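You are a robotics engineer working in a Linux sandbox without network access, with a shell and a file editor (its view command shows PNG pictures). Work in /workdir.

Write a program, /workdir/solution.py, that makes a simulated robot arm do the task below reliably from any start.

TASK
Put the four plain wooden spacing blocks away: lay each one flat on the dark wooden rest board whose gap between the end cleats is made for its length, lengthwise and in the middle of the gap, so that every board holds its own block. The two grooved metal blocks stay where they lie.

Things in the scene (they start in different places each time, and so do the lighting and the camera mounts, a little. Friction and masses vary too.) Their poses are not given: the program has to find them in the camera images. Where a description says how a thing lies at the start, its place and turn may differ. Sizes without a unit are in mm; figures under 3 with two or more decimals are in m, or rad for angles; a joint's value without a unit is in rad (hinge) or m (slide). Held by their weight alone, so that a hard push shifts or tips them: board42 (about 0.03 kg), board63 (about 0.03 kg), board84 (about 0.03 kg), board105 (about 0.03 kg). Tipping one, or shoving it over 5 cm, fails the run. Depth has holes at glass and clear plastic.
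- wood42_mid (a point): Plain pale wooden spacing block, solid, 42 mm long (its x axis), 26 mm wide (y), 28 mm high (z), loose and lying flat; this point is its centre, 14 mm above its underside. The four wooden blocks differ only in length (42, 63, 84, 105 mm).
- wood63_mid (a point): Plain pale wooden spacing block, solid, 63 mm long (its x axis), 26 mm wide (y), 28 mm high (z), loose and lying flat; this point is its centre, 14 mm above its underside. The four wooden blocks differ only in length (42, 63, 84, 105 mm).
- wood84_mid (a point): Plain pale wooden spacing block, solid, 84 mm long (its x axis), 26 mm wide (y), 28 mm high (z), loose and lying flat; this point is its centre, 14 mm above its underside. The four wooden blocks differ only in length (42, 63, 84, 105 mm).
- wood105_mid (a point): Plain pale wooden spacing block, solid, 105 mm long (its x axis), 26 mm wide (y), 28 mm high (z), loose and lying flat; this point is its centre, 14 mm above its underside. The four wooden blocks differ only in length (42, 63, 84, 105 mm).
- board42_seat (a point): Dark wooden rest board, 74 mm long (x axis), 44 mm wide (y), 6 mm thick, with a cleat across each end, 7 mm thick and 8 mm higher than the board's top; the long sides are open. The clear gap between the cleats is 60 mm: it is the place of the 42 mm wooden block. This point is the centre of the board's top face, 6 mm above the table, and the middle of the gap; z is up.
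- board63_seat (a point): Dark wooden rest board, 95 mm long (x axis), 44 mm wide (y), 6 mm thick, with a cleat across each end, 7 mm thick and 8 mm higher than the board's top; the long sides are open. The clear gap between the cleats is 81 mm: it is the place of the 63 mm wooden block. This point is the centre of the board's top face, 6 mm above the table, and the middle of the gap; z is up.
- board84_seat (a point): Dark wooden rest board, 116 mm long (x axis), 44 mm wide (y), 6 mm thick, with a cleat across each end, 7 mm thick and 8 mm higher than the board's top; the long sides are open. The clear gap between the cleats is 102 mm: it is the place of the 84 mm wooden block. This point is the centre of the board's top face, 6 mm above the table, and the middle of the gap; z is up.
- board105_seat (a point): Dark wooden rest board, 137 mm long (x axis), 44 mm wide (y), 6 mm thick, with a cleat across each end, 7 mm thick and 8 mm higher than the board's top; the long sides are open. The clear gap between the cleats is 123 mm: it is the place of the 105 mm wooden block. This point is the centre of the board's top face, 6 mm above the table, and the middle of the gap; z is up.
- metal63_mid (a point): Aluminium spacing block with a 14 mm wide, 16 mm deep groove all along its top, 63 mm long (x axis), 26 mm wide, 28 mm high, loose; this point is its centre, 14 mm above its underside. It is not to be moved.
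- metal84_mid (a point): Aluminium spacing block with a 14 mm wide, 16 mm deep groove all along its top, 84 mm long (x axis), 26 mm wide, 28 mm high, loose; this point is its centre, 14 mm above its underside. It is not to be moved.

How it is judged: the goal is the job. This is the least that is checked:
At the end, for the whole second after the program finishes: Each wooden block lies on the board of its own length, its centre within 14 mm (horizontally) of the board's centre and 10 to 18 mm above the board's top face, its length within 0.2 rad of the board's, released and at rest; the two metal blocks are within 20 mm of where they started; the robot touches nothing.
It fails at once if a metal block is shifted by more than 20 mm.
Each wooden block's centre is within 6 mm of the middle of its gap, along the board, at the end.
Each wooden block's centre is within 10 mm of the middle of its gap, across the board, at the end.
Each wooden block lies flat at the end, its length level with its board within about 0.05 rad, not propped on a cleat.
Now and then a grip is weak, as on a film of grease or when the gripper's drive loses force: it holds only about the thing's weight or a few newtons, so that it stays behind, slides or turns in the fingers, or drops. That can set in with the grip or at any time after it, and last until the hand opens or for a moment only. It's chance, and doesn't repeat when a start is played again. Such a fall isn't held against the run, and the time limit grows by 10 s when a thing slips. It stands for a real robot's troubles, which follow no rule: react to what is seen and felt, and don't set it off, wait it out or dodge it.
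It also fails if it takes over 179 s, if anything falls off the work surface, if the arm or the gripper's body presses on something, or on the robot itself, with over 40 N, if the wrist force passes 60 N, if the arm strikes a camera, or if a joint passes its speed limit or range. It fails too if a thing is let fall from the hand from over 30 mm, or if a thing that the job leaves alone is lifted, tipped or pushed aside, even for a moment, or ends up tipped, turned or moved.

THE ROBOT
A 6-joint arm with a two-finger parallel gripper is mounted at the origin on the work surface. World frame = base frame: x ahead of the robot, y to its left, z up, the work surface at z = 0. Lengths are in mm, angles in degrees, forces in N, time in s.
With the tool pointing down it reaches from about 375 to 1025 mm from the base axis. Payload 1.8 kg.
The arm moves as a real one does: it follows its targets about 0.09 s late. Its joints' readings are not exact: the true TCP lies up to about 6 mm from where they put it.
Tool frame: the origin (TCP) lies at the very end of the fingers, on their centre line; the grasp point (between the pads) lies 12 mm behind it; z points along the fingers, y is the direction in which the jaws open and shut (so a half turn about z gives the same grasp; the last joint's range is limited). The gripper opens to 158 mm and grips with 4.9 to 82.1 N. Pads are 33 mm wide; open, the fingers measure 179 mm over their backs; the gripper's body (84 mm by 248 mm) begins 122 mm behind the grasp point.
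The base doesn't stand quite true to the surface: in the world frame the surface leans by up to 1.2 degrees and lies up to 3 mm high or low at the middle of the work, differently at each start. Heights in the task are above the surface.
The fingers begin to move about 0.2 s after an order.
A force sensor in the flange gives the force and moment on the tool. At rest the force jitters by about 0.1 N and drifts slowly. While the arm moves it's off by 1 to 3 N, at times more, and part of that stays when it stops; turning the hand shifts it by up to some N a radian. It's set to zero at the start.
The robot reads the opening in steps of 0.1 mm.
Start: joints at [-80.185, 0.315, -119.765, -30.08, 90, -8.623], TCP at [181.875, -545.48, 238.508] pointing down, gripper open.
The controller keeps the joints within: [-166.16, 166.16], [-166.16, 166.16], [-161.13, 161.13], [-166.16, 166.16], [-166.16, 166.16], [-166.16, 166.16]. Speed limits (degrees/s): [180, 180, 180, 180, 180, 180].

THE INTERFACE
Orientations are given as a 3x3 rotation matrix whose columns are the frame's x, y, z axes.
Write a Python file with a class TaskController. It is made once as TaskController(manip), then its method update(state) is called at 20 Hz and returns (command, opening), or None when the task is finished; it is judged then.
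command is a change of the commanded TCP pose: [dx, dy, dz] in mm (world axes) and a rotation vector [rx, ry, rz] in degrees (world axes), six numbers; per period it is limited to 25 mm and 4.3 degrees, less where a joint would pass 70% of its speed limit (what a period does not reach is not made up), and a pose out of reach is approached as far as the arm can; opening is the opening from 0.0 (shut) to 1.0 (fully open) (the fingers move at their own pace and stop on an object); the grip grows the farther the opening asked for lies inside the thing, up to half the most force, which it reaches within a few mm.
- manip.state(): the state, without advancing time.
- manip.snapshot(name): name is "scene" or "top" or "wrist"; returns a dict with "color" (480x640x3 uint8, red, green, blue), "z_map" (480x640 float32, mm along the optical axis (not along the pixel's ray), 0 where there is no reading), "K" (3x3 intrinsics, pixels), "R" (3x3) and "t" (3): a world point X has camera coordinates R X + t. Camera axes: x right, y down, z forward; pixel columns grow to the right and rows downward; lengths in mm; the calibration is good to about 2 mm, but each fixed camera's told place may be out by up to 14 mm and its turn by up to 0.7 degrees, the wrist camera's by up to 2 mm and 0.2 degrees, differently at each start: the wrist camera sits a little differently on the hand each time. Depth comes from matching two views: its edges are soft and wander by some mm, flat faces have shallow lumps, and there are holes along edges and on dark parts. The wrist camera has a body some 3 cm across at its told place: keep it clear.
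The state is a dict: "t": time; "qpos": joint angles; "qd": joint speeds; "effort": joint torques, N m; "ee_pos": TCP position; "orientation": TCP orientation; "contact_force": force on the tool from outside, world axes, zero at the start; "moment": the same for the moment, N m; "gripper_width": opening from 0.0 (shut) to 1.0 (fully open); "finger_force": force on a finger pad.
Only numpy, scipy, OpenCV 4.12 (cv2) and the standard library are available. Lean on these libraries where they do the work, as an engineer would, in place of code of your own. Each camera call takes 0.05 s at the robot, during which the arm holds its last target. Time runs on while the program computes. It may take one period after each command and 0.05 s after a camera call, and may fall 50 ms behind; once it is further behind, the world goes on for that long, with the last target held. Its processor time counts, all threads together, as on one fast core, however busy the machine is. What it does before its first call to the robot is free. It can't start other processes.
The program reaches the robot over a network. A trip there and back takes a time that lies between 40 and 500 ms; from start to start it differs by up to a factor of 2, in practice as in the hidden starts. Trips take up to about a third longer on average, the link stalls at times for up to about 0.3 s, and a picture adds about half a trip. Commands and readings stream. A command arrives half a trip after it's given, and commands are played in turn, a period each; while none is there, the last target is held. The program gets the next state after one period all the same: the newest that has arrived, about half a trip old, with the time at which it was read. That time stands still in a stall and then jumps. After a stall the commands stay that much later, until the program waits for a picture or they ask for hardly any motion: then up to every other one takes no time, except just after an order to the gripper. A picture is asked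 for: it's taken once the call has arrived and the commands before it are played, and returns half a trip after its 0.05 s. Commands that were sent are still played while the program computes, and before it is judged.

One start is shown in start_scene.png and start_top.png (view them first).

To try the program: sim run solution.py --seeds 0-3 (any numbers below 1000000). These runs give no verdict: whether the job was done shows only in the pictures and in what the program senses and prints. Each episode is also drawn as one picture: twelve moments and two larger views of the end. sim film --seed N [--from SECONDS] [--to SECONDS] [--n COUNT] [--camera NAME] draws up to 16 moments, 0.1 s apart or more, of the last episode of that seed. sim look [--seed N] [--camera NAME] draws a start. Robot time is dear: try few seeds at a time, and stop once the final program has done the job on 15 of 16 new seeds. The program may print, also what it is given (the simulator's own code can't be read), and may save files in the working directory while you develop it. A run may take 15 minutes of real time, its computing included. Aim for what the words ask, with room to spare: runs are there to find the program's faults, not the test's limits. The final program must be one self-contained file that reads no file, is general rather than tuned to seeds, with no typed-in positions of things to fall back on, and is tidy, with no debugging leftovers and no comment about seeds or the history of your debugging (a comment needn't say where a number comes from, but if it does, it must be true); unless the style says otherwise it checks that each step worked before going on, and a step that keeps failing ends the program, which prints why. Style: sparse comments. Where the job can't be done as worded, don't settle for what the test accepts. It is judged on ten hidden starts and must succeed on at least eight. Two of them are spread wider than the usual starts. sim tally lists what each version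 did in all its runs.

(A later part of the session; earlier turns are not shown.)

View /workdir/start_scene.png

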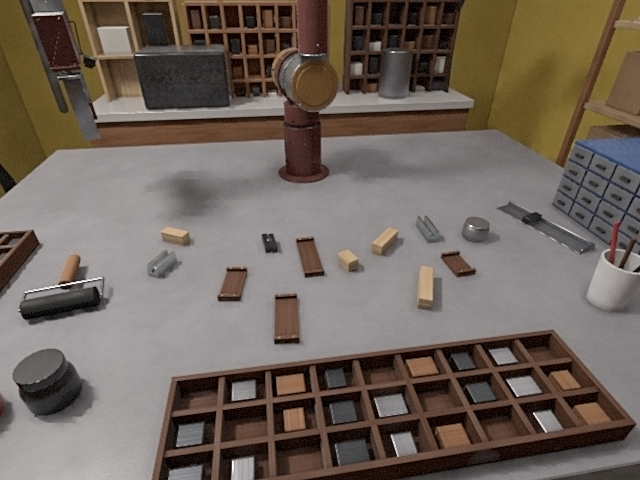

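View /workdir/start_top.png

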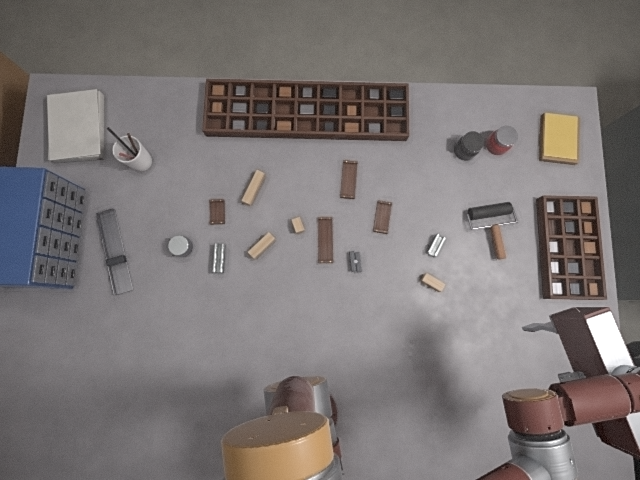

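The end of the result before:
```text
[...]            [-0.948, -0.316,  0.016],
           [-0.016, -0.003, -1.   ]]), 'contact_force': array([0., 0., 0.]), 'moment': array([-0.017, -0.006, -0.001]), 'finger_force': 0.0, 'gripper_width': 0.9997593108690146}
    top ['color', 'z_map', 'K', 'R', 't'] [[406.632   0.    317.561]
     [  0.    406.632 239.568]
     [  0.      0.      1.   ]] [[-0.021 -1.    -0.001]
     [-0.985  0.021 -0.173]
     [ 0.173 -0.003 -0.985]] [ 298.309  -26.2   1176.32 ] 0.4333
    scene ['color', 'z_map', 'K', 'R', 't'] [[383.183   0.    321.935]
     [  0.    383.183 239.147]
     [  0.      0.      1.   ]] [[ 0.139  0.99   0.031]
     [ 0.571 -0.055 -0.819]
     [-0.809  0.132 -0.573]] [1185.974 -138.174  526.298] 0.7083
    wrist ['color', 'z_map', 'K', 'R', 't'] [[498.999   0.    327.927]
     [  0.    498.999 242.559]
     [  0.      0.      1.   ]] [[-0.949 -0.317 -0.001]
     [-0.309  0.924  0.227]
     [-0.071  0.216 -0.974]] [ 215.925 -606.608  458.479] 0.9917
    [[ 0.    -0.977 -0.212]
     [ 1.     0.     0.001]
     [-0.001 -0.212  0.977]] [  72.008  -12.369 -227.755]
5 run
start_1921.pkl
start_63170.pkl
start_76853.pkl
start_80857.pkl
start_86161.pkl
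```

```bash
cd /workdir; cat > v1.py <<'E'
import pickle,glob,numpy as np,cv2
def cloud(c):
    v,u=np.mgrid[:480,:640];K=c['K'];z=c['z_map']
    P=np.stack([(u-K[0,2])/K[0,0]*z,(v-K[1,2])/K[1,1]*z,z],-1)
    return (P-c['t'])@c['R']
if __name__=='__main__':
  rows=[]
  for f in sorted(glob.glob('data/start*'))[:2]:
    d=pickle.load(open(f,'rb'));r=[]
    for n in('top','scene','wrist'):
        c=d[n];P=cloud(c);m=(c['z_map']>0)&(abs(P[...,2])<35)
        if n!='wrist': m&=(P[...,0]>250)&(P[...,0]<800)&(abs(P[...,1])<500)
        Q=P[m]
        for th in(15,8,4,3):
            A=np.c_[Q[:,:2],np.ones(len(Q))];p=np.linalg.lstsq(A,Q[:,2],rcond=None)[0];e=Q[:,2]-A@p;Q=Q[abs(e)<th]
        print(n,p,e.std())
        H=P[...,2]-P[...,:2]@p[:2]-p[2]
        im=cv2.applyColorMap(np.clip((H+10)*5,0,255).astype('u1'),cv2.COLORMAP_TURBO);im[c['z_map']==0]=0
        r.append(im)
    rows.append(np.hstack(r))
  cv2.imwrite('m.png',np.vstack(rows))
E
python3 v1.py
```

View /workdir/m.png

```text
top [-0.02070585  0.00943124  4.61241932] 1.9557770615574823
scene [-0.01395711  0.00487117 -0.56078761] 1.189636808082331
wrist [-1.38861169e-02  8.98677378e-03  9.97128293e+00] 0.8786492675505873
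top [0.00794714 0.01629081 7.21035271] 1.9478769179996818
scene [ 4.52844623e-03  2.51569101e-02 -8.12977492e+00] 1.2492553240640047
wrist [ 0.00465288  0.02222662 -1.36401385] 0.904000279339481
```

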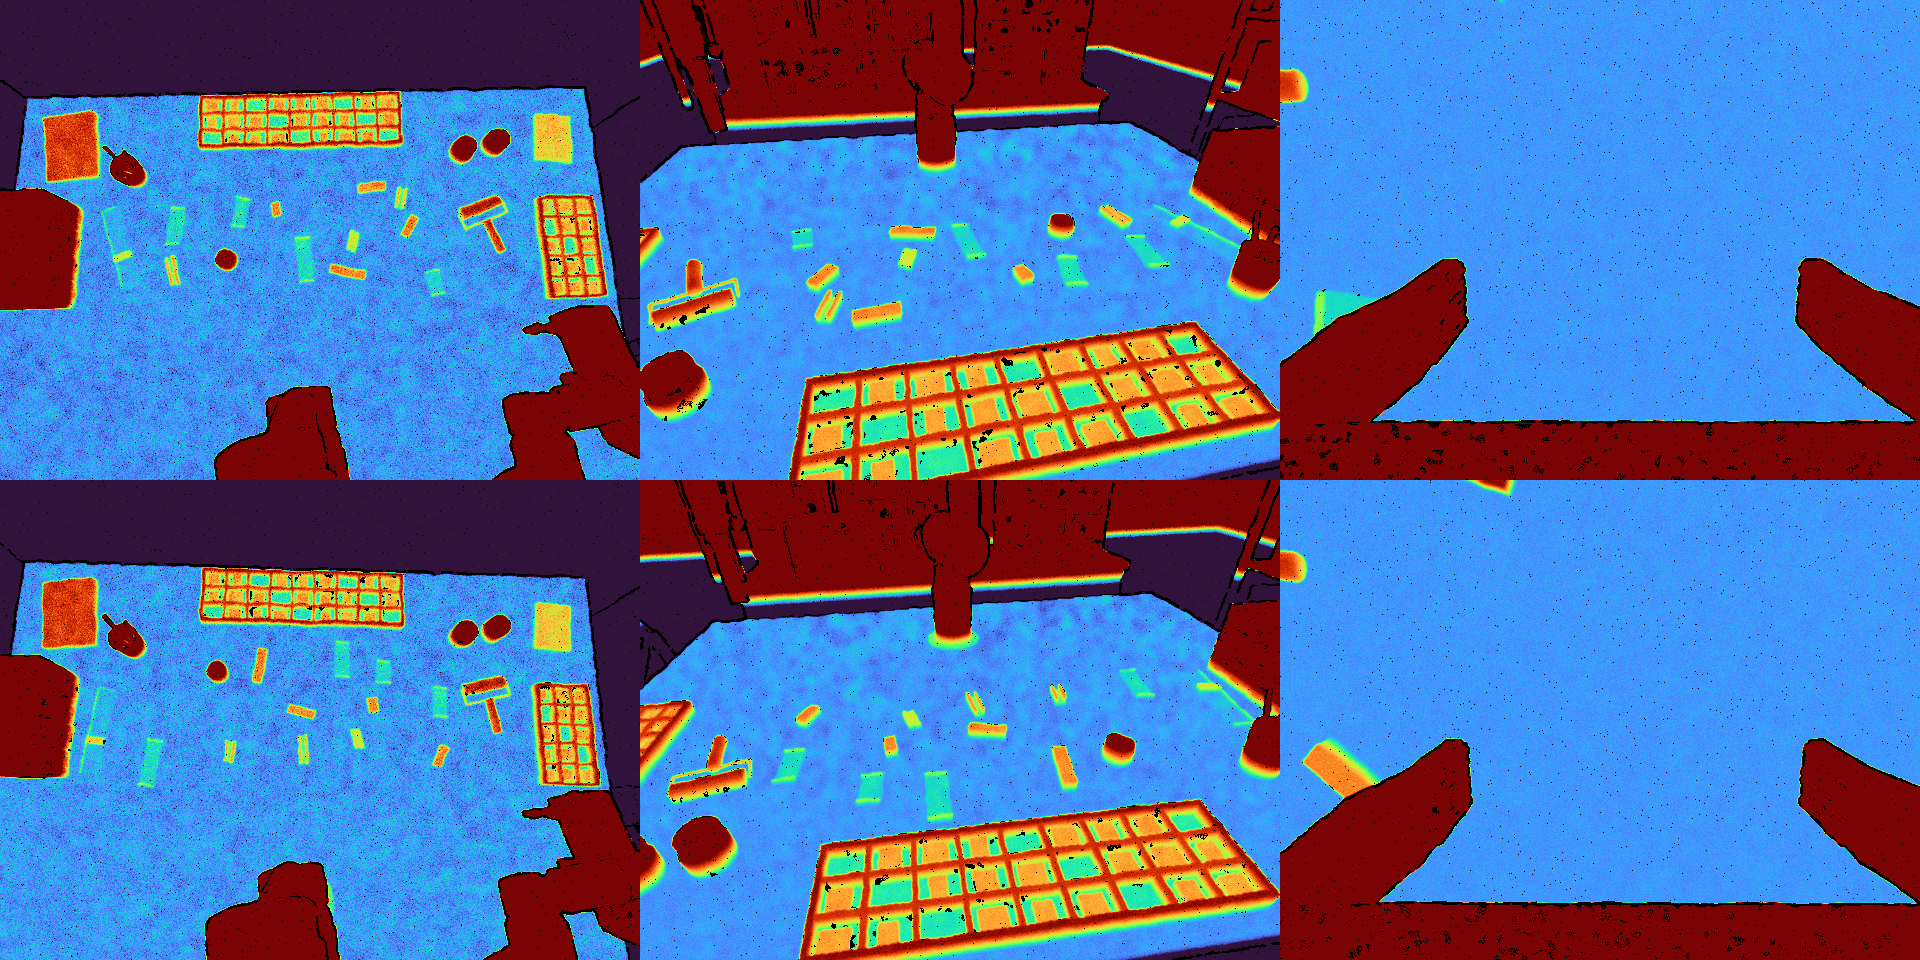

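```bash
cd /workdir; cat > v2.py <<'E'
import pickle,glob,numpy as np,cv2
from v1 import cloud
def coarse(c,verbose=False):
    P=cloud(c);r=np.hypot(P[...,0],P[...,1]);m=(c['z_map']>0)&(abs(P[...,2])<35)&(r<1000)
    Q=P[m][::7]
    for th in(15,8,5,4,4):
        A=np.c_[Q[:,:2],np.ones(len(Q))];p=np.linalg.lstsq(A,Q[:,2],rcond=None)[0];e=Q[:,2]-A@p;Q=Q[abs(e)<th]
    H=P[...,2]-P[...,:2]@p[:2]-p[2]
    col=c['color'].astype('f4');g=np.median(col[m&(abs(H)<3)],0);col/=g
    warm=(col[...,0]-col[...,2])/(col[...,0]+col[...,2]+.05)
    n,lab,st,_=cv2.connectedComponentsWithStats((warm>.09).astype('u1'))
    out=[]
    for i in range(1,n):
        k=(lab==i)&(c['z_map']>0)
        if not 40<k.sum()<1500: continue
        h=np.percentile(H[k],60)
        if not 0<h<60: continue
        if h>18:k&=H>h-8
        (x,y),(a,b),t=cv2.minAreaRect(P[k][:,:2].astype('f4'))
        if a<b:a,b,t=b,a,t+90
        cc=np.median(col[k],0)
        if verbose:print(np.round([x,y,a,b,t,h]),cc.round(2),np.median(warm[k]).round(2))
        out.append((x,y,a,b,t,h,cc))
    return out,p
if __name__=='__main__':
  for f in sorted(glob.glob('data/start*')):
    print(f);coarse(pickle.load(open(f,'rb'))['top'],1)
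E
python3 v2.py
```

```text
data/start_1921.pkl
[ 780. -537.   66.   35.   43.   38.] [0.63 0.34 0.34] 0.27
[ 665. -174.   85.   29.   96.   25.] [1.34 1.17 0.96] 0.16
[600. 221. 101.  42. 167.   8.] [0.74 0.62 0.56] 0.14
[600. 115.  41.  24.  14.  26.] [1.45 1.3  1.08] 0.14
[561. 416. 118.  44. 175.   7.] [0.74 0.63 0.57] 0.14
[ 541. -280.   69.   26.  151.   27.] [1.35 1.22 1.03] 0.13
[ 507. -523.  101.   26.   21.   32.] [0.89 0.69 0.57] 0.21
[452.  31. 137.  41.   5.   7.] [0.78 0.67 0.61] 0.12
[409. -93. 103.  28.  77.  27.] [1.43 1.28 1.09] 0.14
[ 376. -345.   72.   41.   11.    6.] [0.63 0.54 0.49] 0.12
[  8. -55.  86.  19.   7.   3.] [0.46 0.32 0.3 ] 0.18
data/start_63170.pkl
[ 797. -556.   68.   42.   50.   39.] [0.81 0.45 0.45] 0.3
[ 712. -104.  118.   41.    0.    7.] [0.73 0.59 0.53] 0.16
[683. 146. 108.  30. 172.  27.] [1.55 1.35 1.13] 0.16
[ 675. -228.   75.   43.  178.    7.] [0.7  0.56 0.49] 0.17
[ 584. -397.   96.   44.  178.    8.] [0.65 0.51 0.45] 0.18
[ 568. -191.   42.   28.   11.   26.] [1.52 1.34 1.12] 0.15
[ 542. -548.  102.   27.   12.   32.] [1.11 0.88 0.71] 0.21
[545.  19.  80.  27.  76.  25.] [1.46 1.22 1.  ] 0.18
[444. 444.  41.  35. 144.  10.] [0.86 0.75 0.69] 0.1
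[ 421. -389.   66.   28.  157.   25.] [1.4  1.22 1.  ] 0.16
[342. 457.  50.  36.  17.   9.] [0.82 0.71 0.65] 0.11
[ 27. -70.  85.  20.   5.  12.] [0.47 0.36 0.34] 0.16
data/start_76853.pkl
[ 786. -565.   67.   40.   45.   43.] [0.78 0.42 0.42] 0.28
[676. 208. 134.  42. 171.   6.] [0.9  0.75 0.68] 0.13
[ 613. -199.   84.   28.  176.   26.] [1.43 1.25 1.03] 0.16
[544. 145.  96.  42. 173.   7.] [0.81 0.65 0.57] 0.16
[ 537. -570.   98.   26.   24.   33.] [0.95 0.76 0.61] 0.21
[523. -76.  76.  42.   4.   7.] [0.77 0.62 0.54] 0.17
[511.  19.  40.  28. 132.  25.] [1.5  1.33 1.11] 0.14
[ 487. -378.  104.   30.   83.   26.] [1.44 1.28 1.07] 0.15
[ 432. -265.  116.   44.    8.    6.] [0.7  0.56 0.49] 0.18
[ 401. -442.   65.   28.  148.   26.] [1.36 1.19 0.97] 0.17
[ 21. -81.  96.  21.   9.  21.] [0.55 0.39 0.36] 0.19
data/start_80857.pkl
[ 784. -560.   69.   42.   37.   40.] [0.66 0.39 0.39] 0.28
[ 640. -283.  139.   44.  174.    6.] [0.59 0.47 0.39] 0.19
[624. -34.  95.  43.   4.   8.] [0.62 0.5  0.42] 0.18
[604. 380. 103.  29. 165.  27.] [1.5  1.37 1.15] 0.13
[ 614. -127.   74.   43.  178.    7.] [0.6  0.48 0.42] 0.18
[603. 197.  42.  24.  29.  26.] [1.43 1.28 1.09] 0.13
[ 504. -544.   99.   24.    0.   34.] [0.98 0.79 0.65] 0.2
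[484. 356.  79.  30. 144.  27.] [1.47 1.31 1.1 ] 0.14
[ 416. -263.  117.   44.  175.    7.] [0.64 0.52 0.46] 0.16
[ 428. -126.   61.   28.   36.   27.] [1.37 1.23 1.03] 0.14
[ 13. -69.  96.  24.   3.  12.] [0.36 0.24 0.22] 0.21
data/start_86161.pkl
[ 773. -558.   68.   43.   45.   39.] [0.73 0.37 0.37] 0.33
[657. -26.  76.  42.  10.   7.] [0.66 0.52 0.47] 0.17
[637. 197.  64.  26.  16.  27.] [1.13 0.94 0.78] 0.17
[ 522. -537.  100.   28.   17.   33.] [0.91 0.7  0.57] 0.22
[529. 171.  43.  26.  56.  25.] [1.18 1.01 0.84] 0.16
[468. -95.  97.  41. 173.   7.] [0.77 0.62 0.56] 0.16
[445. 288.  86.  28.  63.  27.] [1.34 1.14 0.97] 0.16
[ 413. -355.  104.   30.   17.   26.] [1.36 1.17 0.99] 0.16
[361. 371. 140.  45.   9.   6.] [0.75 0.59 0.52] 0.18
[ 341. -288.  116.   43.  178.    7.] [0.83 0.68 0.61] 0.15
[ 29. -62.  42.  17.   9.   1.] [0.9  0.69 0.67] 0.14
```

```bash
cd /workdir; (sed -n '1,5p' v1.py; sed -n '3,23p' v2.py; cat <<'E'
from scipy.spatial.transform import Rotation as Ro
np.set_printoptions(precision=2, suppress=True)
def down(y):
    c,s=np.cos(y),np.sin(y);return np.array([[c,s,0],[s,-c,0],[0,0,-1.]])
class TaskController:
    def __init__(s,m): s.m=m;s.g=s.run();s.log=[];s.pics=[];s.op=1.
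    def update(s,st):
        s.st=st
        try: c=next(s.g)
        except StopIteration:
            pickle.dump((s.log,s.pics),open('data/probe.pkl','wb'));return None
        s.log.append((st,s.p.copy(),s.R.copy(),s.op));return c,s.op
    def wait(s,t):
        for _ in range(int(t*20)): yield np.zeros(6)
    def move(s,p,R=None,v=250):
        R=s.R if R is None else R
        d=np.array(p)-s.p;w=Ro.from_matrix(R@s.R.T).as_rotvec(degrees=True)
        n=int(20*max(1.6*np.linalg.norm(d)/v,1.6*np.linalg.norm(w)/75,.5))
        for f in np.diff((1-np.cos(np.linspace(0,np.pi,n+1)))/2):
            s.p=s.p+f*d;s.R=Ro.from_rotvec(f*w,degrees=True).as_matrix()@s.R
            yield np.r_[f*d,f*w]
    def snap(s,n):
        c=s.m.snapshot('wrist');st=s.m.state();s.pics.append((n,c,st));print(n,st['t'],st['ee_pos']-s.p,Ro.from_matrix(st['orientation']@s.R.T).as_rotvec(degrees=True),st['gripper_width']*158,st['finger_force'],st['contact_force'])
    def run(s):
        s.p=np.array(s.st['ee_pos']);s.R=np.array(s.st['orientation'])
        o,pl=coarse(s.m.snapshot('top'))
        yield from s.wait(1);s.snap('start')
        b=[k for k in o if abs(k[2]-105)<8 and 22<k[5]<30][0];d=[k for k in o if abs(k[2]-137)<8 and k[5]<10][0]
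        yw=lambda k:np.radians((k[4]+90)%180-90)
        s.op=60/158
        yield from s.move([b[0],b[1],120],down(yw(b)));yield from s.wait(1.5);s.snap('b120')
        c=s.pics[-1][1];P=cloud(c);z0=np.median(P[...,2][(c['z_map']>300)]);print(z0)
        col=c['color'].astype('f4');k=(abs(P[...,2]-z0-28)<4)&(np.hypot(P[...,0]-b[0],P[...,1]-b[1])<75)&(col[...,0]>1.15*col[...,2])
        (x,y),(a,bb),t=cv2.minAreaRect(P[k][:,:2].astype('f4'));print(b,x,y,a,bb,t)
        off=np.array([x-b[0],y-b[1]]);b=(x,y,0,0,t if a>bb else t+90)
        yield from s.move([x,y,z0+55],down(yw(b)));yield from s.wait(1);s.snap('b55')
        for dd in([2,0,0],[2,0,0],[-2,0,0],[-2,0,0],[0,2,0],[0,-2,0]):
            yield from s.move(s.p+dd);yield from s.wait(.6);s.snap('step')
        yield from s.move([x,y,z0+8],v=80);yield from s.wait(.6);s.snap('b8')
        s.op=15/158;yield from s.wait(1.5);s.snap('grip')
        yield from s.move([x,y,z0+70],v=150);yield from s.wait(.6);s.snap('lift')
        x,y=np.array(d[:2])+off
        yield from s.move([x,y,z0+70],down(yw(d)));yield from s.wait(1);s.snap('d70')
        yield from s.move([x,y,z0+38]);yield from s.wait(1);s.snap('d38')
        f0=s.st['contact_force'][2]
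        for i in range(70):
            s.p=s.p+[0,0,-.5];yield np.array([0,0,-.5,0,0,0])
            if s.st['contact_force'][2]-f0>5:break
        yield from s.wait(.6);s.snap('touch')
        s.op=50/158;yield from s.wait(1.2)
        yield from s.move([x,y,z0+70]);yield from s.wait(.5);s.snap('after')
E
) > probe2.py; sim run probe2.py --seeds 1
```

```text
seed 1: stopped at 0.29 s: the program stopped with an error, or used up its computing time (0.29 s)
  peaks (forces smoothed over 0.04 s; joint_speed as a share of its limit): {'wrist_N': 0.75, 'joint_speed': 0.0}
  printed:
    Traceback (most recent call last):
      File "/workdir/probe2.py", line 35, in update
        try: c=next(s.g)
               ~~~~^^^^^
      File "/workdir/probe2.py", line 52, in run
        o,pl=coarse(s.m.snapshot('top'))
        ^^^^
    TypeError: cannot unpack non-iterable NoneType object
1 run
```

```bash
cd /workdir; sed -i 's/^from scipy.spatial.transform/    return out,p\n&/' probe2.py; sim run probe2.py --seeds 1; cat > v3.py <<'E'
import pickle,numpy as np,cv2
np.set_printoptions(precision=2, suppress=True,linewidth=200)
log,pics=pickle.load(open('data/probe.pkl','rb'))
I=[p[1]['color'][...,::-1] for p in pics if p[0] not in('step','start')]
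cv2.imwrite('m.png',np.vstack([np.hstack(I[i:i+3]) for i in(0,3,6)]))
E
python3 v3.py
```

View /workdir/m.png

```text
seed 1: ran (34.02 s)
  peaks (forces smoothed over 0.04 s; joint_speed as a share of its limit): {'wrist_N': 10.73, 'joint_speed': 0.51}
  printed:
    start 1.525 [-0.04  0.11 -0.13] [ 0.02  0.01 -0.  ] 157.9619711173043 0.0 [0.05 0.29 0.03]
    b120 6.6 [ 1.29 -6.75  6.64] [ 0.85 -0.33  0.01] 59.98555865214087 0.0 [-3.73  9.35 -0.04]
    0.5593532989374896
    (409.3475036621094, -92.55684661865234, 103.45919036865234, 28.00271224975586, 77.471435546875, np.float64(26.518314236552047), array([1.43, 1.28, 1.09], dtype=float32)) 415.8236999511719 -107.76536560058594 104.57514190673828 25.43448257446289 76.01390838623047
    b55 8.4417 [ 1.26 -6.87  6.64] [ 0.84 -0.35 -0.01] 59.98555865214087 0.0 [-3.28  9.3   0.09]
    step 9.8417 [ 1.4  -7.19  6.8 ] [ 0.82 -0.4  -0.04] 59.98555865214087 0.0 [-3.64  9.36  0.16]
    step 11.2583 [ 1.41 -6.78  6.7 ] [ 0.83 -0.37  0.01] 59.98555865214087 0.0 [-3.18  9.23 -0.05]
    step 12.6833 [ 1.01 -5.96  6.32] [ 0.88 -0.27  0.08] 59.98555865214087 0.0 [-3.45  8.97  0.19]
    step 14.0917 [ 1.24 -6.74  6.64] [ 0.84 -0.35  0.  ] 59.98555865214087 0.0 [-3.35  9.26  0.09]
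    step 15.5083 [ 1.43 -6.74  6.76] [ 0.82 -0.38  0.02] 59.98555865214087 0.0 [-3.34  9.08 -0.18]
    step 16.9417 [ 0.92 -6.62  6.76] [ 0.82 -0.39 -0.  ] 59.98555865214087 0.0 [-3.66  9.17  0.03]
    b8 18.75 [ 1.08 -6.74  6.31] [ 0.86 -0.31 -0.01] 59.98555865214087 0.0 [-3.28  8.84  0.13]
    grip 20.575 [ 1.03 -6.71  6.28] [ 0.86 -0.31 -0.01] 25.771573346845706 40.980963706970215 [-3.35  8.95 -0.22]
    lift 22.15 [ 1.56 -6.95  7.37] [ 0.79 -0.45 -0.  ] 25.771573346845706 40.97545623779297 [-3.68  9.34 -0.55]
    d70 24.9667 [ 1.12 -6.63  6.38] [-0.04 -0.88  0.02] 25.771573346845706 40.97600519657135 [ 1.25  6.23 -0.74]
    d38 26.7667 [ 1.26 -6.66  6.47] [-0.05 -0.9   0.02] 25.771573346845706 40.9752094745636 [ 1.64  6.12 -0.5 ]
    touch 30.1 [ 5.04 -7.09  9.21] [-0.11 -1.45  0.03] 25.771573346845706 41.06435000896454 [-0.51  6.51 10.76]
    after 32.6333 [ 0.71 -6.53  6.09] [-0.04 -0.83  0.02] 49.98796554345073 0.0 [ 1.05  6.24 -0.14]
seed 1 drawn, picture: /workdir/pics/film_7_1.png
1 run
```

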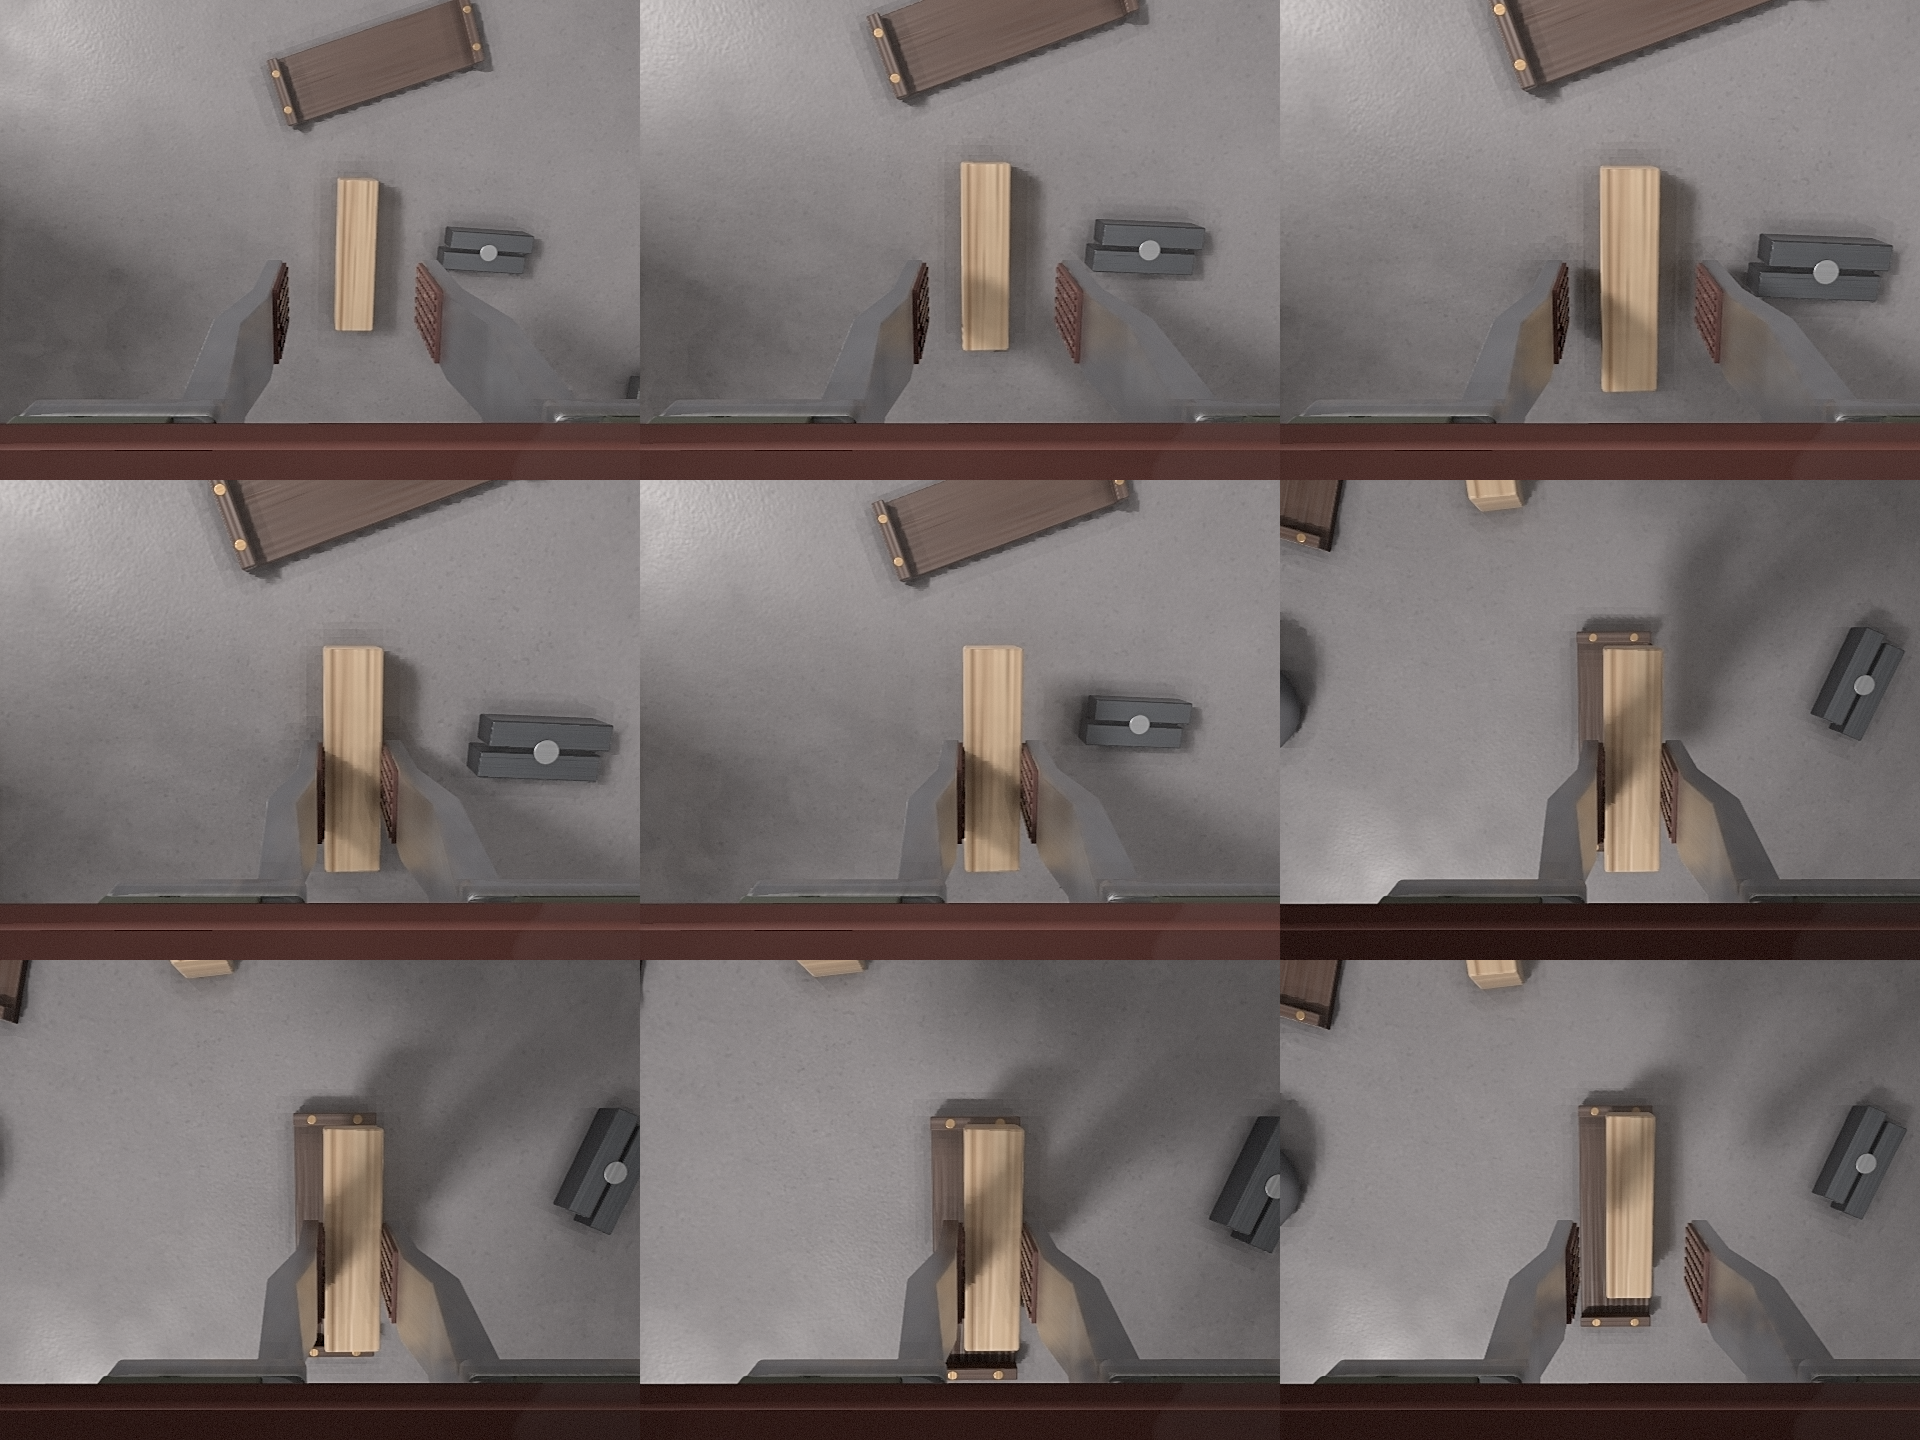

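```bash
cd /workdir; cat > v4.py <<'E'
import pickle,numpy as np,cv2
from v1 import cloud
np.set_printoptions(precision=2, suppress=True,linewidth=200)
log,pics=pickle.load(open('data/probe.pkl','rb'))
off=np.array([181.875, -545.48, 238.508])-log[0][0]['ee_pos']
for i,(st,p,R,op) in enumerate(log):
    t=st['t']
    if (i%2==0 and (4<t<6.3 or 18.7<t<20 or 23.3<t<25)) or 28.3<t<30.8: print(round(t,2),p+off,st['ee_pos']-p-off,st['contact_force'],round(op*158),round(st['gripper_width']*158,1),round(st['finger_force'],1))
I=[];J=[]
for n,c,st in pics:
    P=cloud(c);m=(c['z_map']>0)&(abs(P[...,2])<20);Q=P[m]
    for th in(8,4,3,2):
        A=np.c_[Q[:,:2]-st['ee_pos'][:2],np.ones(len(Q))];p=np.linalg.lstsq(A,Q[:,2],rcond=None)[0];e=Q[:,2]-A@p;Q=Q[abs(e)<th]
    Rr=st['orientation']
    print(n,np.degrees(p[:2]),round(p[2],2),round(e.std(),2),Rr.T@(-c['R'].T@c['t']-st['ee_pos']),(Rr.T@c['R'].T)[:,2]*57.3)
    H=P[...,2]-(P[...,:2]-st['ee_pos'][:2])@p[:2]-p[2]
    if n in('b55','d38','after'):
        im=cv2.applyColorMap(np.clip((H+5)*4,0,255).astype('u1'),cv2.COLORMAP_TURBO);im[c['z_map']==0]=0;I.append(im)
        col=c['color'].astype('f4');col/=np.median(col[m&(abs(H)<3)],0);col=cv2.GaussianBlur(col,(0,0),.8)
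        w=(col[...,0]-col[...,2])/(col[...,0]+col[...,2]+.05)
        J.append(cv2.applyColorMap(np.clip((w+.05)*800,0,255).astype('u1'),cv2.COLORMAP_TURBO))
cv2.imwrite('m.png',np.vstack([np.hstack(I),np.hstack(J)]))
E
python3 v4.py
```

View /workdir/m.png

View /workdir/pics/film_7_1.png

```text
4.02 [ 385.4  -148.45  138.94] [-26.57 -53.65  16.94] [-1.21  8.84 -0.69] 60 60.0 0.0
4.12 [ 391.9  -135.78  135.76] [-24.09 -48.76  15.69] [-0.86  8.51  0.35] 60 60.0 0.0
4.22 [ 397.5  -124.85  133.02] [-21.23 -43.56  14.45] [-1.64  8.54 -0.21] 60 60.0 0.0
4.33 [ 402.16 -115.77  130.75] [-17.64 -36.76  12.74] [-2.09  9.06 -0.24] 60 60.0 0.0
4.42 [ 405.83 -108.61  128.95] [-14.55 -30.91  11.28] [-2.45  8.33  0.45] 60 60.0 0.0
4.53 [ 408.47 -103.45  127.66] [-11.36 -24.76   9.72] [-1.67  9.66 -0.05] 60 60.0 0.0
4.62 [ 410.07 -100.34  126.88] [ -8.72 -18.88   7.9 ] [-2.9   9.19  0.17] 60 60.0 0.0
4.72 [410.6  -99.3  126.62] [ -5.95 -11.64   4.71] [-2.94  9.05 -0.22] 60 60.0 0.0
4.83 [410.6  -99.3  126.62] [-3.73 -4.82  1.41] [-3.18  9.59 -0.4 ] 60 60.0 0.0
4.89 [410.6  -99.3  126.62] [-2.8  -1.95  0.03] [-3.3   9.32 -0.29] 60 60.0 0.0
5.03 [410.6  -99.3  126.62] [-2.02  0.71 -1.39] [-3.68  9.1  -0.24] 60 60.0 0.0
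5.12 [410.6  -99.3  126.62] [-1.29  0.48 -0.96] [-3.5   9.05  0.11] 60 60.0 0.0
5.21 [410.6  -99.3  126.62] [-0.53  0.12 -0.34] [-3.46  9.17  0.16] 60 60.0 0.0
5.31 [410.6  -99.3  126.62] [-0.36  0.04 -0.22] [-3.77  9.44 -0.  ] 60 60.0 0.0
5.4 [410.6  -99.3  126.62] [-0.17  0.07 -0.12] [-3.7   9.11 -0.03] 60 60.0 0.0
5.53 [410.6  -99.3  126.62] [-0.06  0.04 -0.05] [-3.57  9.12  0.02] 60 60.0 0.0
5.62 [410.6  -99.3  126.62] [-0.03  0.01 -0.03] [-3.8   9.25  0.02] 60 60.0 0.0
5.72 [410.6  -99.3  126.62] [-0.    0.01 -0.01] [-3.79  9.31 -0.04] 60 60.0 0.0
5.82 [410.6  -99.3  126.62] [0.01 0.   0.  ] [-3.76  9.25 -0.11] 60 60.0 0.0
5.91 [410.6  -99.3  126.62] [ 0.02 -0.    0.01] [-3.8   9.26 -0.12] 60 60.0 0.0
6.02 [410.6  -99.3  126.62] [ 0.03 -0.01  0.01] [-3.77  9.33 -0.11] 60 60.0 0.0
6.12 [410.6  -99.3  126.62] [ 0.03 -0.01  0.02] [-3.88  9.27  0.03] 60 60.0 0.0
6.22 [410.6  -99.3  126.62] [ 0.03 -0.01  0.02] [-3.65  9.31  0.02] 60 60.0 0.0
18.8 [ 417.08 -114.51   15.18] [-0.18  0.01 -0.32] [-3.35  8.85 -0.09] 15 60.0 0.0
18.91 [ 417.08 -114.51   15.18] [-0.19  0.01 -0.32] [-3.22  8.81 -0.12] 15 60.0 0.0
19.01 [ 417.08 -114.51   15.18] [-0.2   0.02 -0.32] [-3.28  8.75  0.1 ] 15 60.0 0.0
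19.07 [ 417.08 -114.51   15.18] [-0.2   0.03 -0.33] [-3.2   8.76  0.03] 15 60.0 0.0
19.2 [ 417.08 -114.51   15.18] [-0.2   0.03 -0.33] [-3.36  8.9   0.13] 15 45.8 0.0
19.3 [ 417.08 -114.51   15.18] [-0.2   0.04 -0.32] [-3.23  8.85 -0.52] 15 25.8 41.0
19.41 [ 417.08 -114.51   15.18] [-0.22  0.03 -0.34] [-3.19  9.1   0.07] 15 25.8 41.0
19.5 [ 417.08 -114.51   15.18] [-0.23  0.03 -0.34] [-3.4   9.02  0.01] 15 25.8 41.0
19.61 [ 417.08 -114.51   15.18] [-0.22  0.03 -0.34] [-3.29  8.91 -0.03] 15 25.8 41.0
19.7 [ 417.08 -114.51   15.18] [-0.22  0.03 -0.34] [-3.15  8.83 -0.05] 15 25.8 41.0
19.81 [ 417.08 -114.51   15.18] [-0.22  0.03 -0.34] [-3.3   8.68  0.03] 15 25.8 41.0
19.91 [ 417.08 -114.51   15.18] [-0.23  0.03 -0.34] [-3.23  8.72 -0.23] 15 25.8 41.0
23.34 [456.89   0.49  77.18] [-13.65 -32.89  -1.89] [-0.73  7.61 -0.58] 15 25.8 41.0
23.45 [458.7    5.73  77.18] [-11.15 -25.77  -1.94] [ 0.33  7.79 -0.36] 15 25.8 41.0
23.54 [459.63   8.41  77.18] [ -8.89 -19.31  -1.97] [ 0.98  7.41 -0.86] 15 25.8 41.0
23.64 [459.74   8.75  77.18] [ -6.11 -11.5   -1.96] [ 0.64  6.76 -0.89] 15 25.8 41.0
23.75 [459.74   8.75  77.18] [-3.77 -5.21 -1.88] [ 1.32  6.46 -0.68] 15 25.8 41.0
23.84 [459.74   8.75  77.18] [-2.61 -2.18 -1.83] [ 1.63  6.11 -0.57] 15 25.8 41.0
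23.95 [459.74   8.75  77.18] [-2.06 -1.24 -1.62] [ 1.34  6.62 -0.96] 15 25.8 41.0
24.02 [459.74   8.75  77.18] [-1.26 -1.04 -1.04] [ 1.57  6.43 -0.73] 15 25.8 41.0
24.14 [459.74   8.75  77.18] [-0.9  -0.58 -0.79] [ 1.06  6.39 -1.08] 15 25.8 41.0
24.25 [459.74   8.75  77.18] [-0.5  -0.27 -0.49] [ 1.35  6.15 -0.42] 15 25.8 41.0
24.33 [459.74   8.75  77.18] [-0.44 -0.07 -0.45] [ 1.2   6.11 -0.72] 15 25.8 41.0
24.42 [459.74   8.75  77.18] [-0.3   0.03 -0.35] [ 1.2   6.3  -0.72] 15 25.8 41.0
24.54 [459.74   8.75  77.18] [-0.24  0.11 -0.31] [ 1.28  6.1  -0.87] 15 25.8 41.0
24.65 [459.74   8.75  76.39] [-0.18  0.11  0.52] [ 1.14  6.39 -0.82] 15 25.8 41.0
28.32 [459.74   8.75  29.18] [0.04 0.06 3.75] [ 1.79  6.04 -0.38] 15 25.8 41.0
28.35 [459.74   8.75  28.68] [0.04 0.06 4.  ] [ 1.81  6.18 -0.33] 15 25.8 41.0
28.42 [459.74   8.75  28.18] [0.04 0.06 3.83] [ 1.68  6.01 -0.39] 15 25.8 41.0
28.47 [459.74   8.75  27.68] [0.05 0.06 3.83] [ 1.77  6.08 -0.18] 15 25.8 41.0
28.52 [459.74   8.75  27.18] [0.05 0.06 3.75] [ 1.55  6.18 -0.18] 15 25.8 41.0
28.57 [459.74   8.75  26.68] [0.05 0.06 3.83] [ 1.45  5.89 -0.48] 15 25.8 41.0
28.62 [459.74   8.75  26.18] [0.05 0.06 3.75] [ 1.51  6.02 -0.61] 15 25.8 41.0
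28.66 [459.74   8.75  25.68] [0.05 0.06 3.92] [ 1.57  6.15 -0.58] 15 25.8 41.0
28.73 [459.74   8.75  25.18] [0.05 0.06 3.75] [ 1.15  6.27 -0.52] 15 25.8 41.0
28.77 [459.74   8.75  24.68] [0.05 0.06 3.84] [ 1.77  6.23 -0.24] 15 25.8 41.0
28.82 [459.74   8.75  24.18] [0.05 0.06 3.83] [ 1.56  6.26 -0.41] 15 25.8 41.0
28.88 [459.74   8.75  23.68] [0.05 0.06 3.75] [ 1.43  6.35 -0.4 ] 15 25.8 41.0
28.93 [459.74   8.75  23.18] [0.05 0.06 3.75] [ 1.43  6.38 -0.4 ] 15 25.8 41.0
28.97 [459.74   8.75  22.68] [0.05 0.06 3.83] [ 1.62  6.21 -0.55] 15 25.8 41.0
29.02 [459.74   8.75  22.18] [0.17 0.04 3.94] [1.22 6.43 1.07] 15 25.8 41.0
29.07 [459.74   8.75  21.68] [ 0.8  -0.05  4.3 ] [1.23 6.37 2.33] 15 25.8 41.0
29.12 [459.74   8.75  21.18] [ 1.14 -0.13  4.63] [0.96 6.69 3.49] 15 25.8 41.0
29.18 [459.74   8.75  21.18] [ 1.65 -0.21  4.43] [0.08 6.55 5.61] 15 25.8 41.0
29.2 [459.74   8.75  21.18] [ 1.9  -0.23  4.34] [0.36 6.43 6.28] 15 25.8 41.0
29.26 [459.74   8.75  21.18] [ 2.44 -0.28  4.13] [-0.08  6.43  7.83] 15 25.8 41.0
29.31 [459.74   8.75  21.18] [ 2.89 -0.33  3.96] [-0.58  6.34  9.43] 15 25.8 41.0
29.37 [459.74   8.75  21.18] [ 3.45 -0.41  3.77] [-0.68  6.8  10.58] 15 25.8 41.0
29.42 [459.74   8.75  21.18] [ 3.79 -0.39  3.52] [-0.32  6.66 10.78] 15 25.8 41.0
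29.48 [459.74   8.75  21.18] [ 3.82 -0.36  2.97] [-0.85  6.78 11.07] 15 25.8 41.1
29.52 [459.74   8.75  21.18] [ 3.67 -0.33  2.57] [-0.73  6.57 10.97] 15 25.8 41.1
29.57 [459.74   8.75  21.18] [ 3.75 -0.35  2.59] [-0.37  6.59 11.1 ] 15 25.8 41.1
29.62 [459.74   8.75  21.18] [ 3.78 -0.35  2.58] [-0.43  6.44 10.81] 15 25.8 41.1
29.68 [459.74   8.75  21.18] [ 3.79 -0.35  2.6 ] [-0.25  6.44 10.51] 15 25.8 41.1
29.72 [459.74   8.75  21.18] [ 3.78 -0.35  2.59] [-0.25  6.58 10.81] 15 25.8 41.1
29.77 [459.74   8.75  21.18] [ 3.78 -0.35  2.59] [-0.59  6.62 10.68] 50 25.8 41.1
30.12 [459.74   8.75  21.18] [ 3.79 -0.35  2.59] [-0.24  6.54 10.84] 50 25.8 41.1
30.2 [459.74   8.75  21.18] [ 3.79 -0.35  2.59] [-0.42  6.46 10.55] 50 25.8 41.1
30.26 [459.74   8.75  21.18] [ 3.79 -0.35  2.59] [-0.56  6.37 10.69] 50 25.8 41.1
30.29 [459.74   8.75  21.18] [ 3.79 -0.35  2.59] [-0.28  6.2  10.84] 50 25.8 41.1
30.35 [459.74   8.75  21.18] [ 3.79 -0.35  2.59] [-0.3   6.47 10.79] 50 25.8 41.1
30.41 [459.74   8.75  21.18] [ 3.79 -0.35  2.59] [-0.43  6.53 10.82] 50 25.8 41.1
30.45 [459.74   8.75  21.18] [ 3.78 -0.35  2.59] [-0.33  6.6  10.52] 50 25.8 41.1
30.5 [459.74   8.75  21.18] [ 2.92 -0.42  1.92] [ 3.05  5.89 -0.09] 50 27.9 0.0
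30.55 [459.74   8.75  21.18] [ 0.44 -0.11  0.21] [ 0.35  6.34 -2.22] 50 38.0 0.0
30.61 [459.74   8.75  21.18] [0.24 0.27 0.16] [1.36 7.21 0.15] 50 46.4 0.0
30.66 [459.74   8.75  21.18] [ 0.66 -0.09  0.38] [2.03 6.11 0.26] 50 48.8 0.0
30.71 [459.74   8.75  21.18] [ 0.22 -0.06  0.13] [1.09 6.11 0.03] 50 49.5 0.0
30.74 [459.74   8.75  21.18] [0.08 0.24 0.03] [ 1.06  7.   -0.45] 50 49.8 0.0
start [-0.8   0.51] 2.62 0.87 [  72.06  -12.39 -227.96] [-12.1    0.08  56.01]
b120 [-1.2   0.28] -0.94 0.78 [  72.07  -12.4  -228.03] [-12.09   0.08  56.01]
b55 [-1.19  0.29] -0.99 0.72 [  72.07  -12.38 -228.02] [-12.09   0.08  56.01]
step [-1.19  0.29] -1.04 0.72 [  71.72  -12.37 -228.06] [-12.09   0.07  56.01]
step [-1.19  0.29] -1.09 0.72 [  72.07  -12.39 -228.03] [-12.1    0.08  56.01]
step [-1.19  0.28] -1.03 0.72 [  72.41  -12.4  -228.03] [-12.09   0.09  56.01]
step [-1.19  0.29] -0.99 0.72 [  72.07  -12.4  -228.03] [-12.09   0.08  56.01]
step [-1.19  0.29] -0.99 0.72 [  71.99  -12.36 -228.06] [-12.1    0.08  56.01]
step [-1.19  0.29] -0.98 0.72 [  72.16  -12.4  -228.03] [-12.1    0.08  56.01]
b8 [-1.19  0.28] -0.88 0.69 [  72.06  -12.36 -228.05] [-12.1    0.08  56.01]
grip [-1.19  0.29] -0.89 0.69 [  72.07  -12.39 -228.03] [-12.09   0.08  56.01]
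lift [-1.19  0.29] -1.04 0.73 [  72.1   -12.5  -227.99] [-12.09   0.07  56.01]
d70 [-1.45  0.3 ] -2.12 0.74 [  72.07  -12.39 -228.02] [-12.1    0.08  56.01]
d38 [-1.45  0.29] -2.07 0.71 [  72.08  -12.39 -228.04] [-12.09   0.08  56.01]
touch [-1.45  0.3 ] -2.13 0.69 [  72.07  -12.39 -228.03] [-12.09   0.08  56.01]
after [-1.45  0.29] -2.1 0.74 [  71.85  -12.47 -227.35] [-12.17   0.05  55.99]
```

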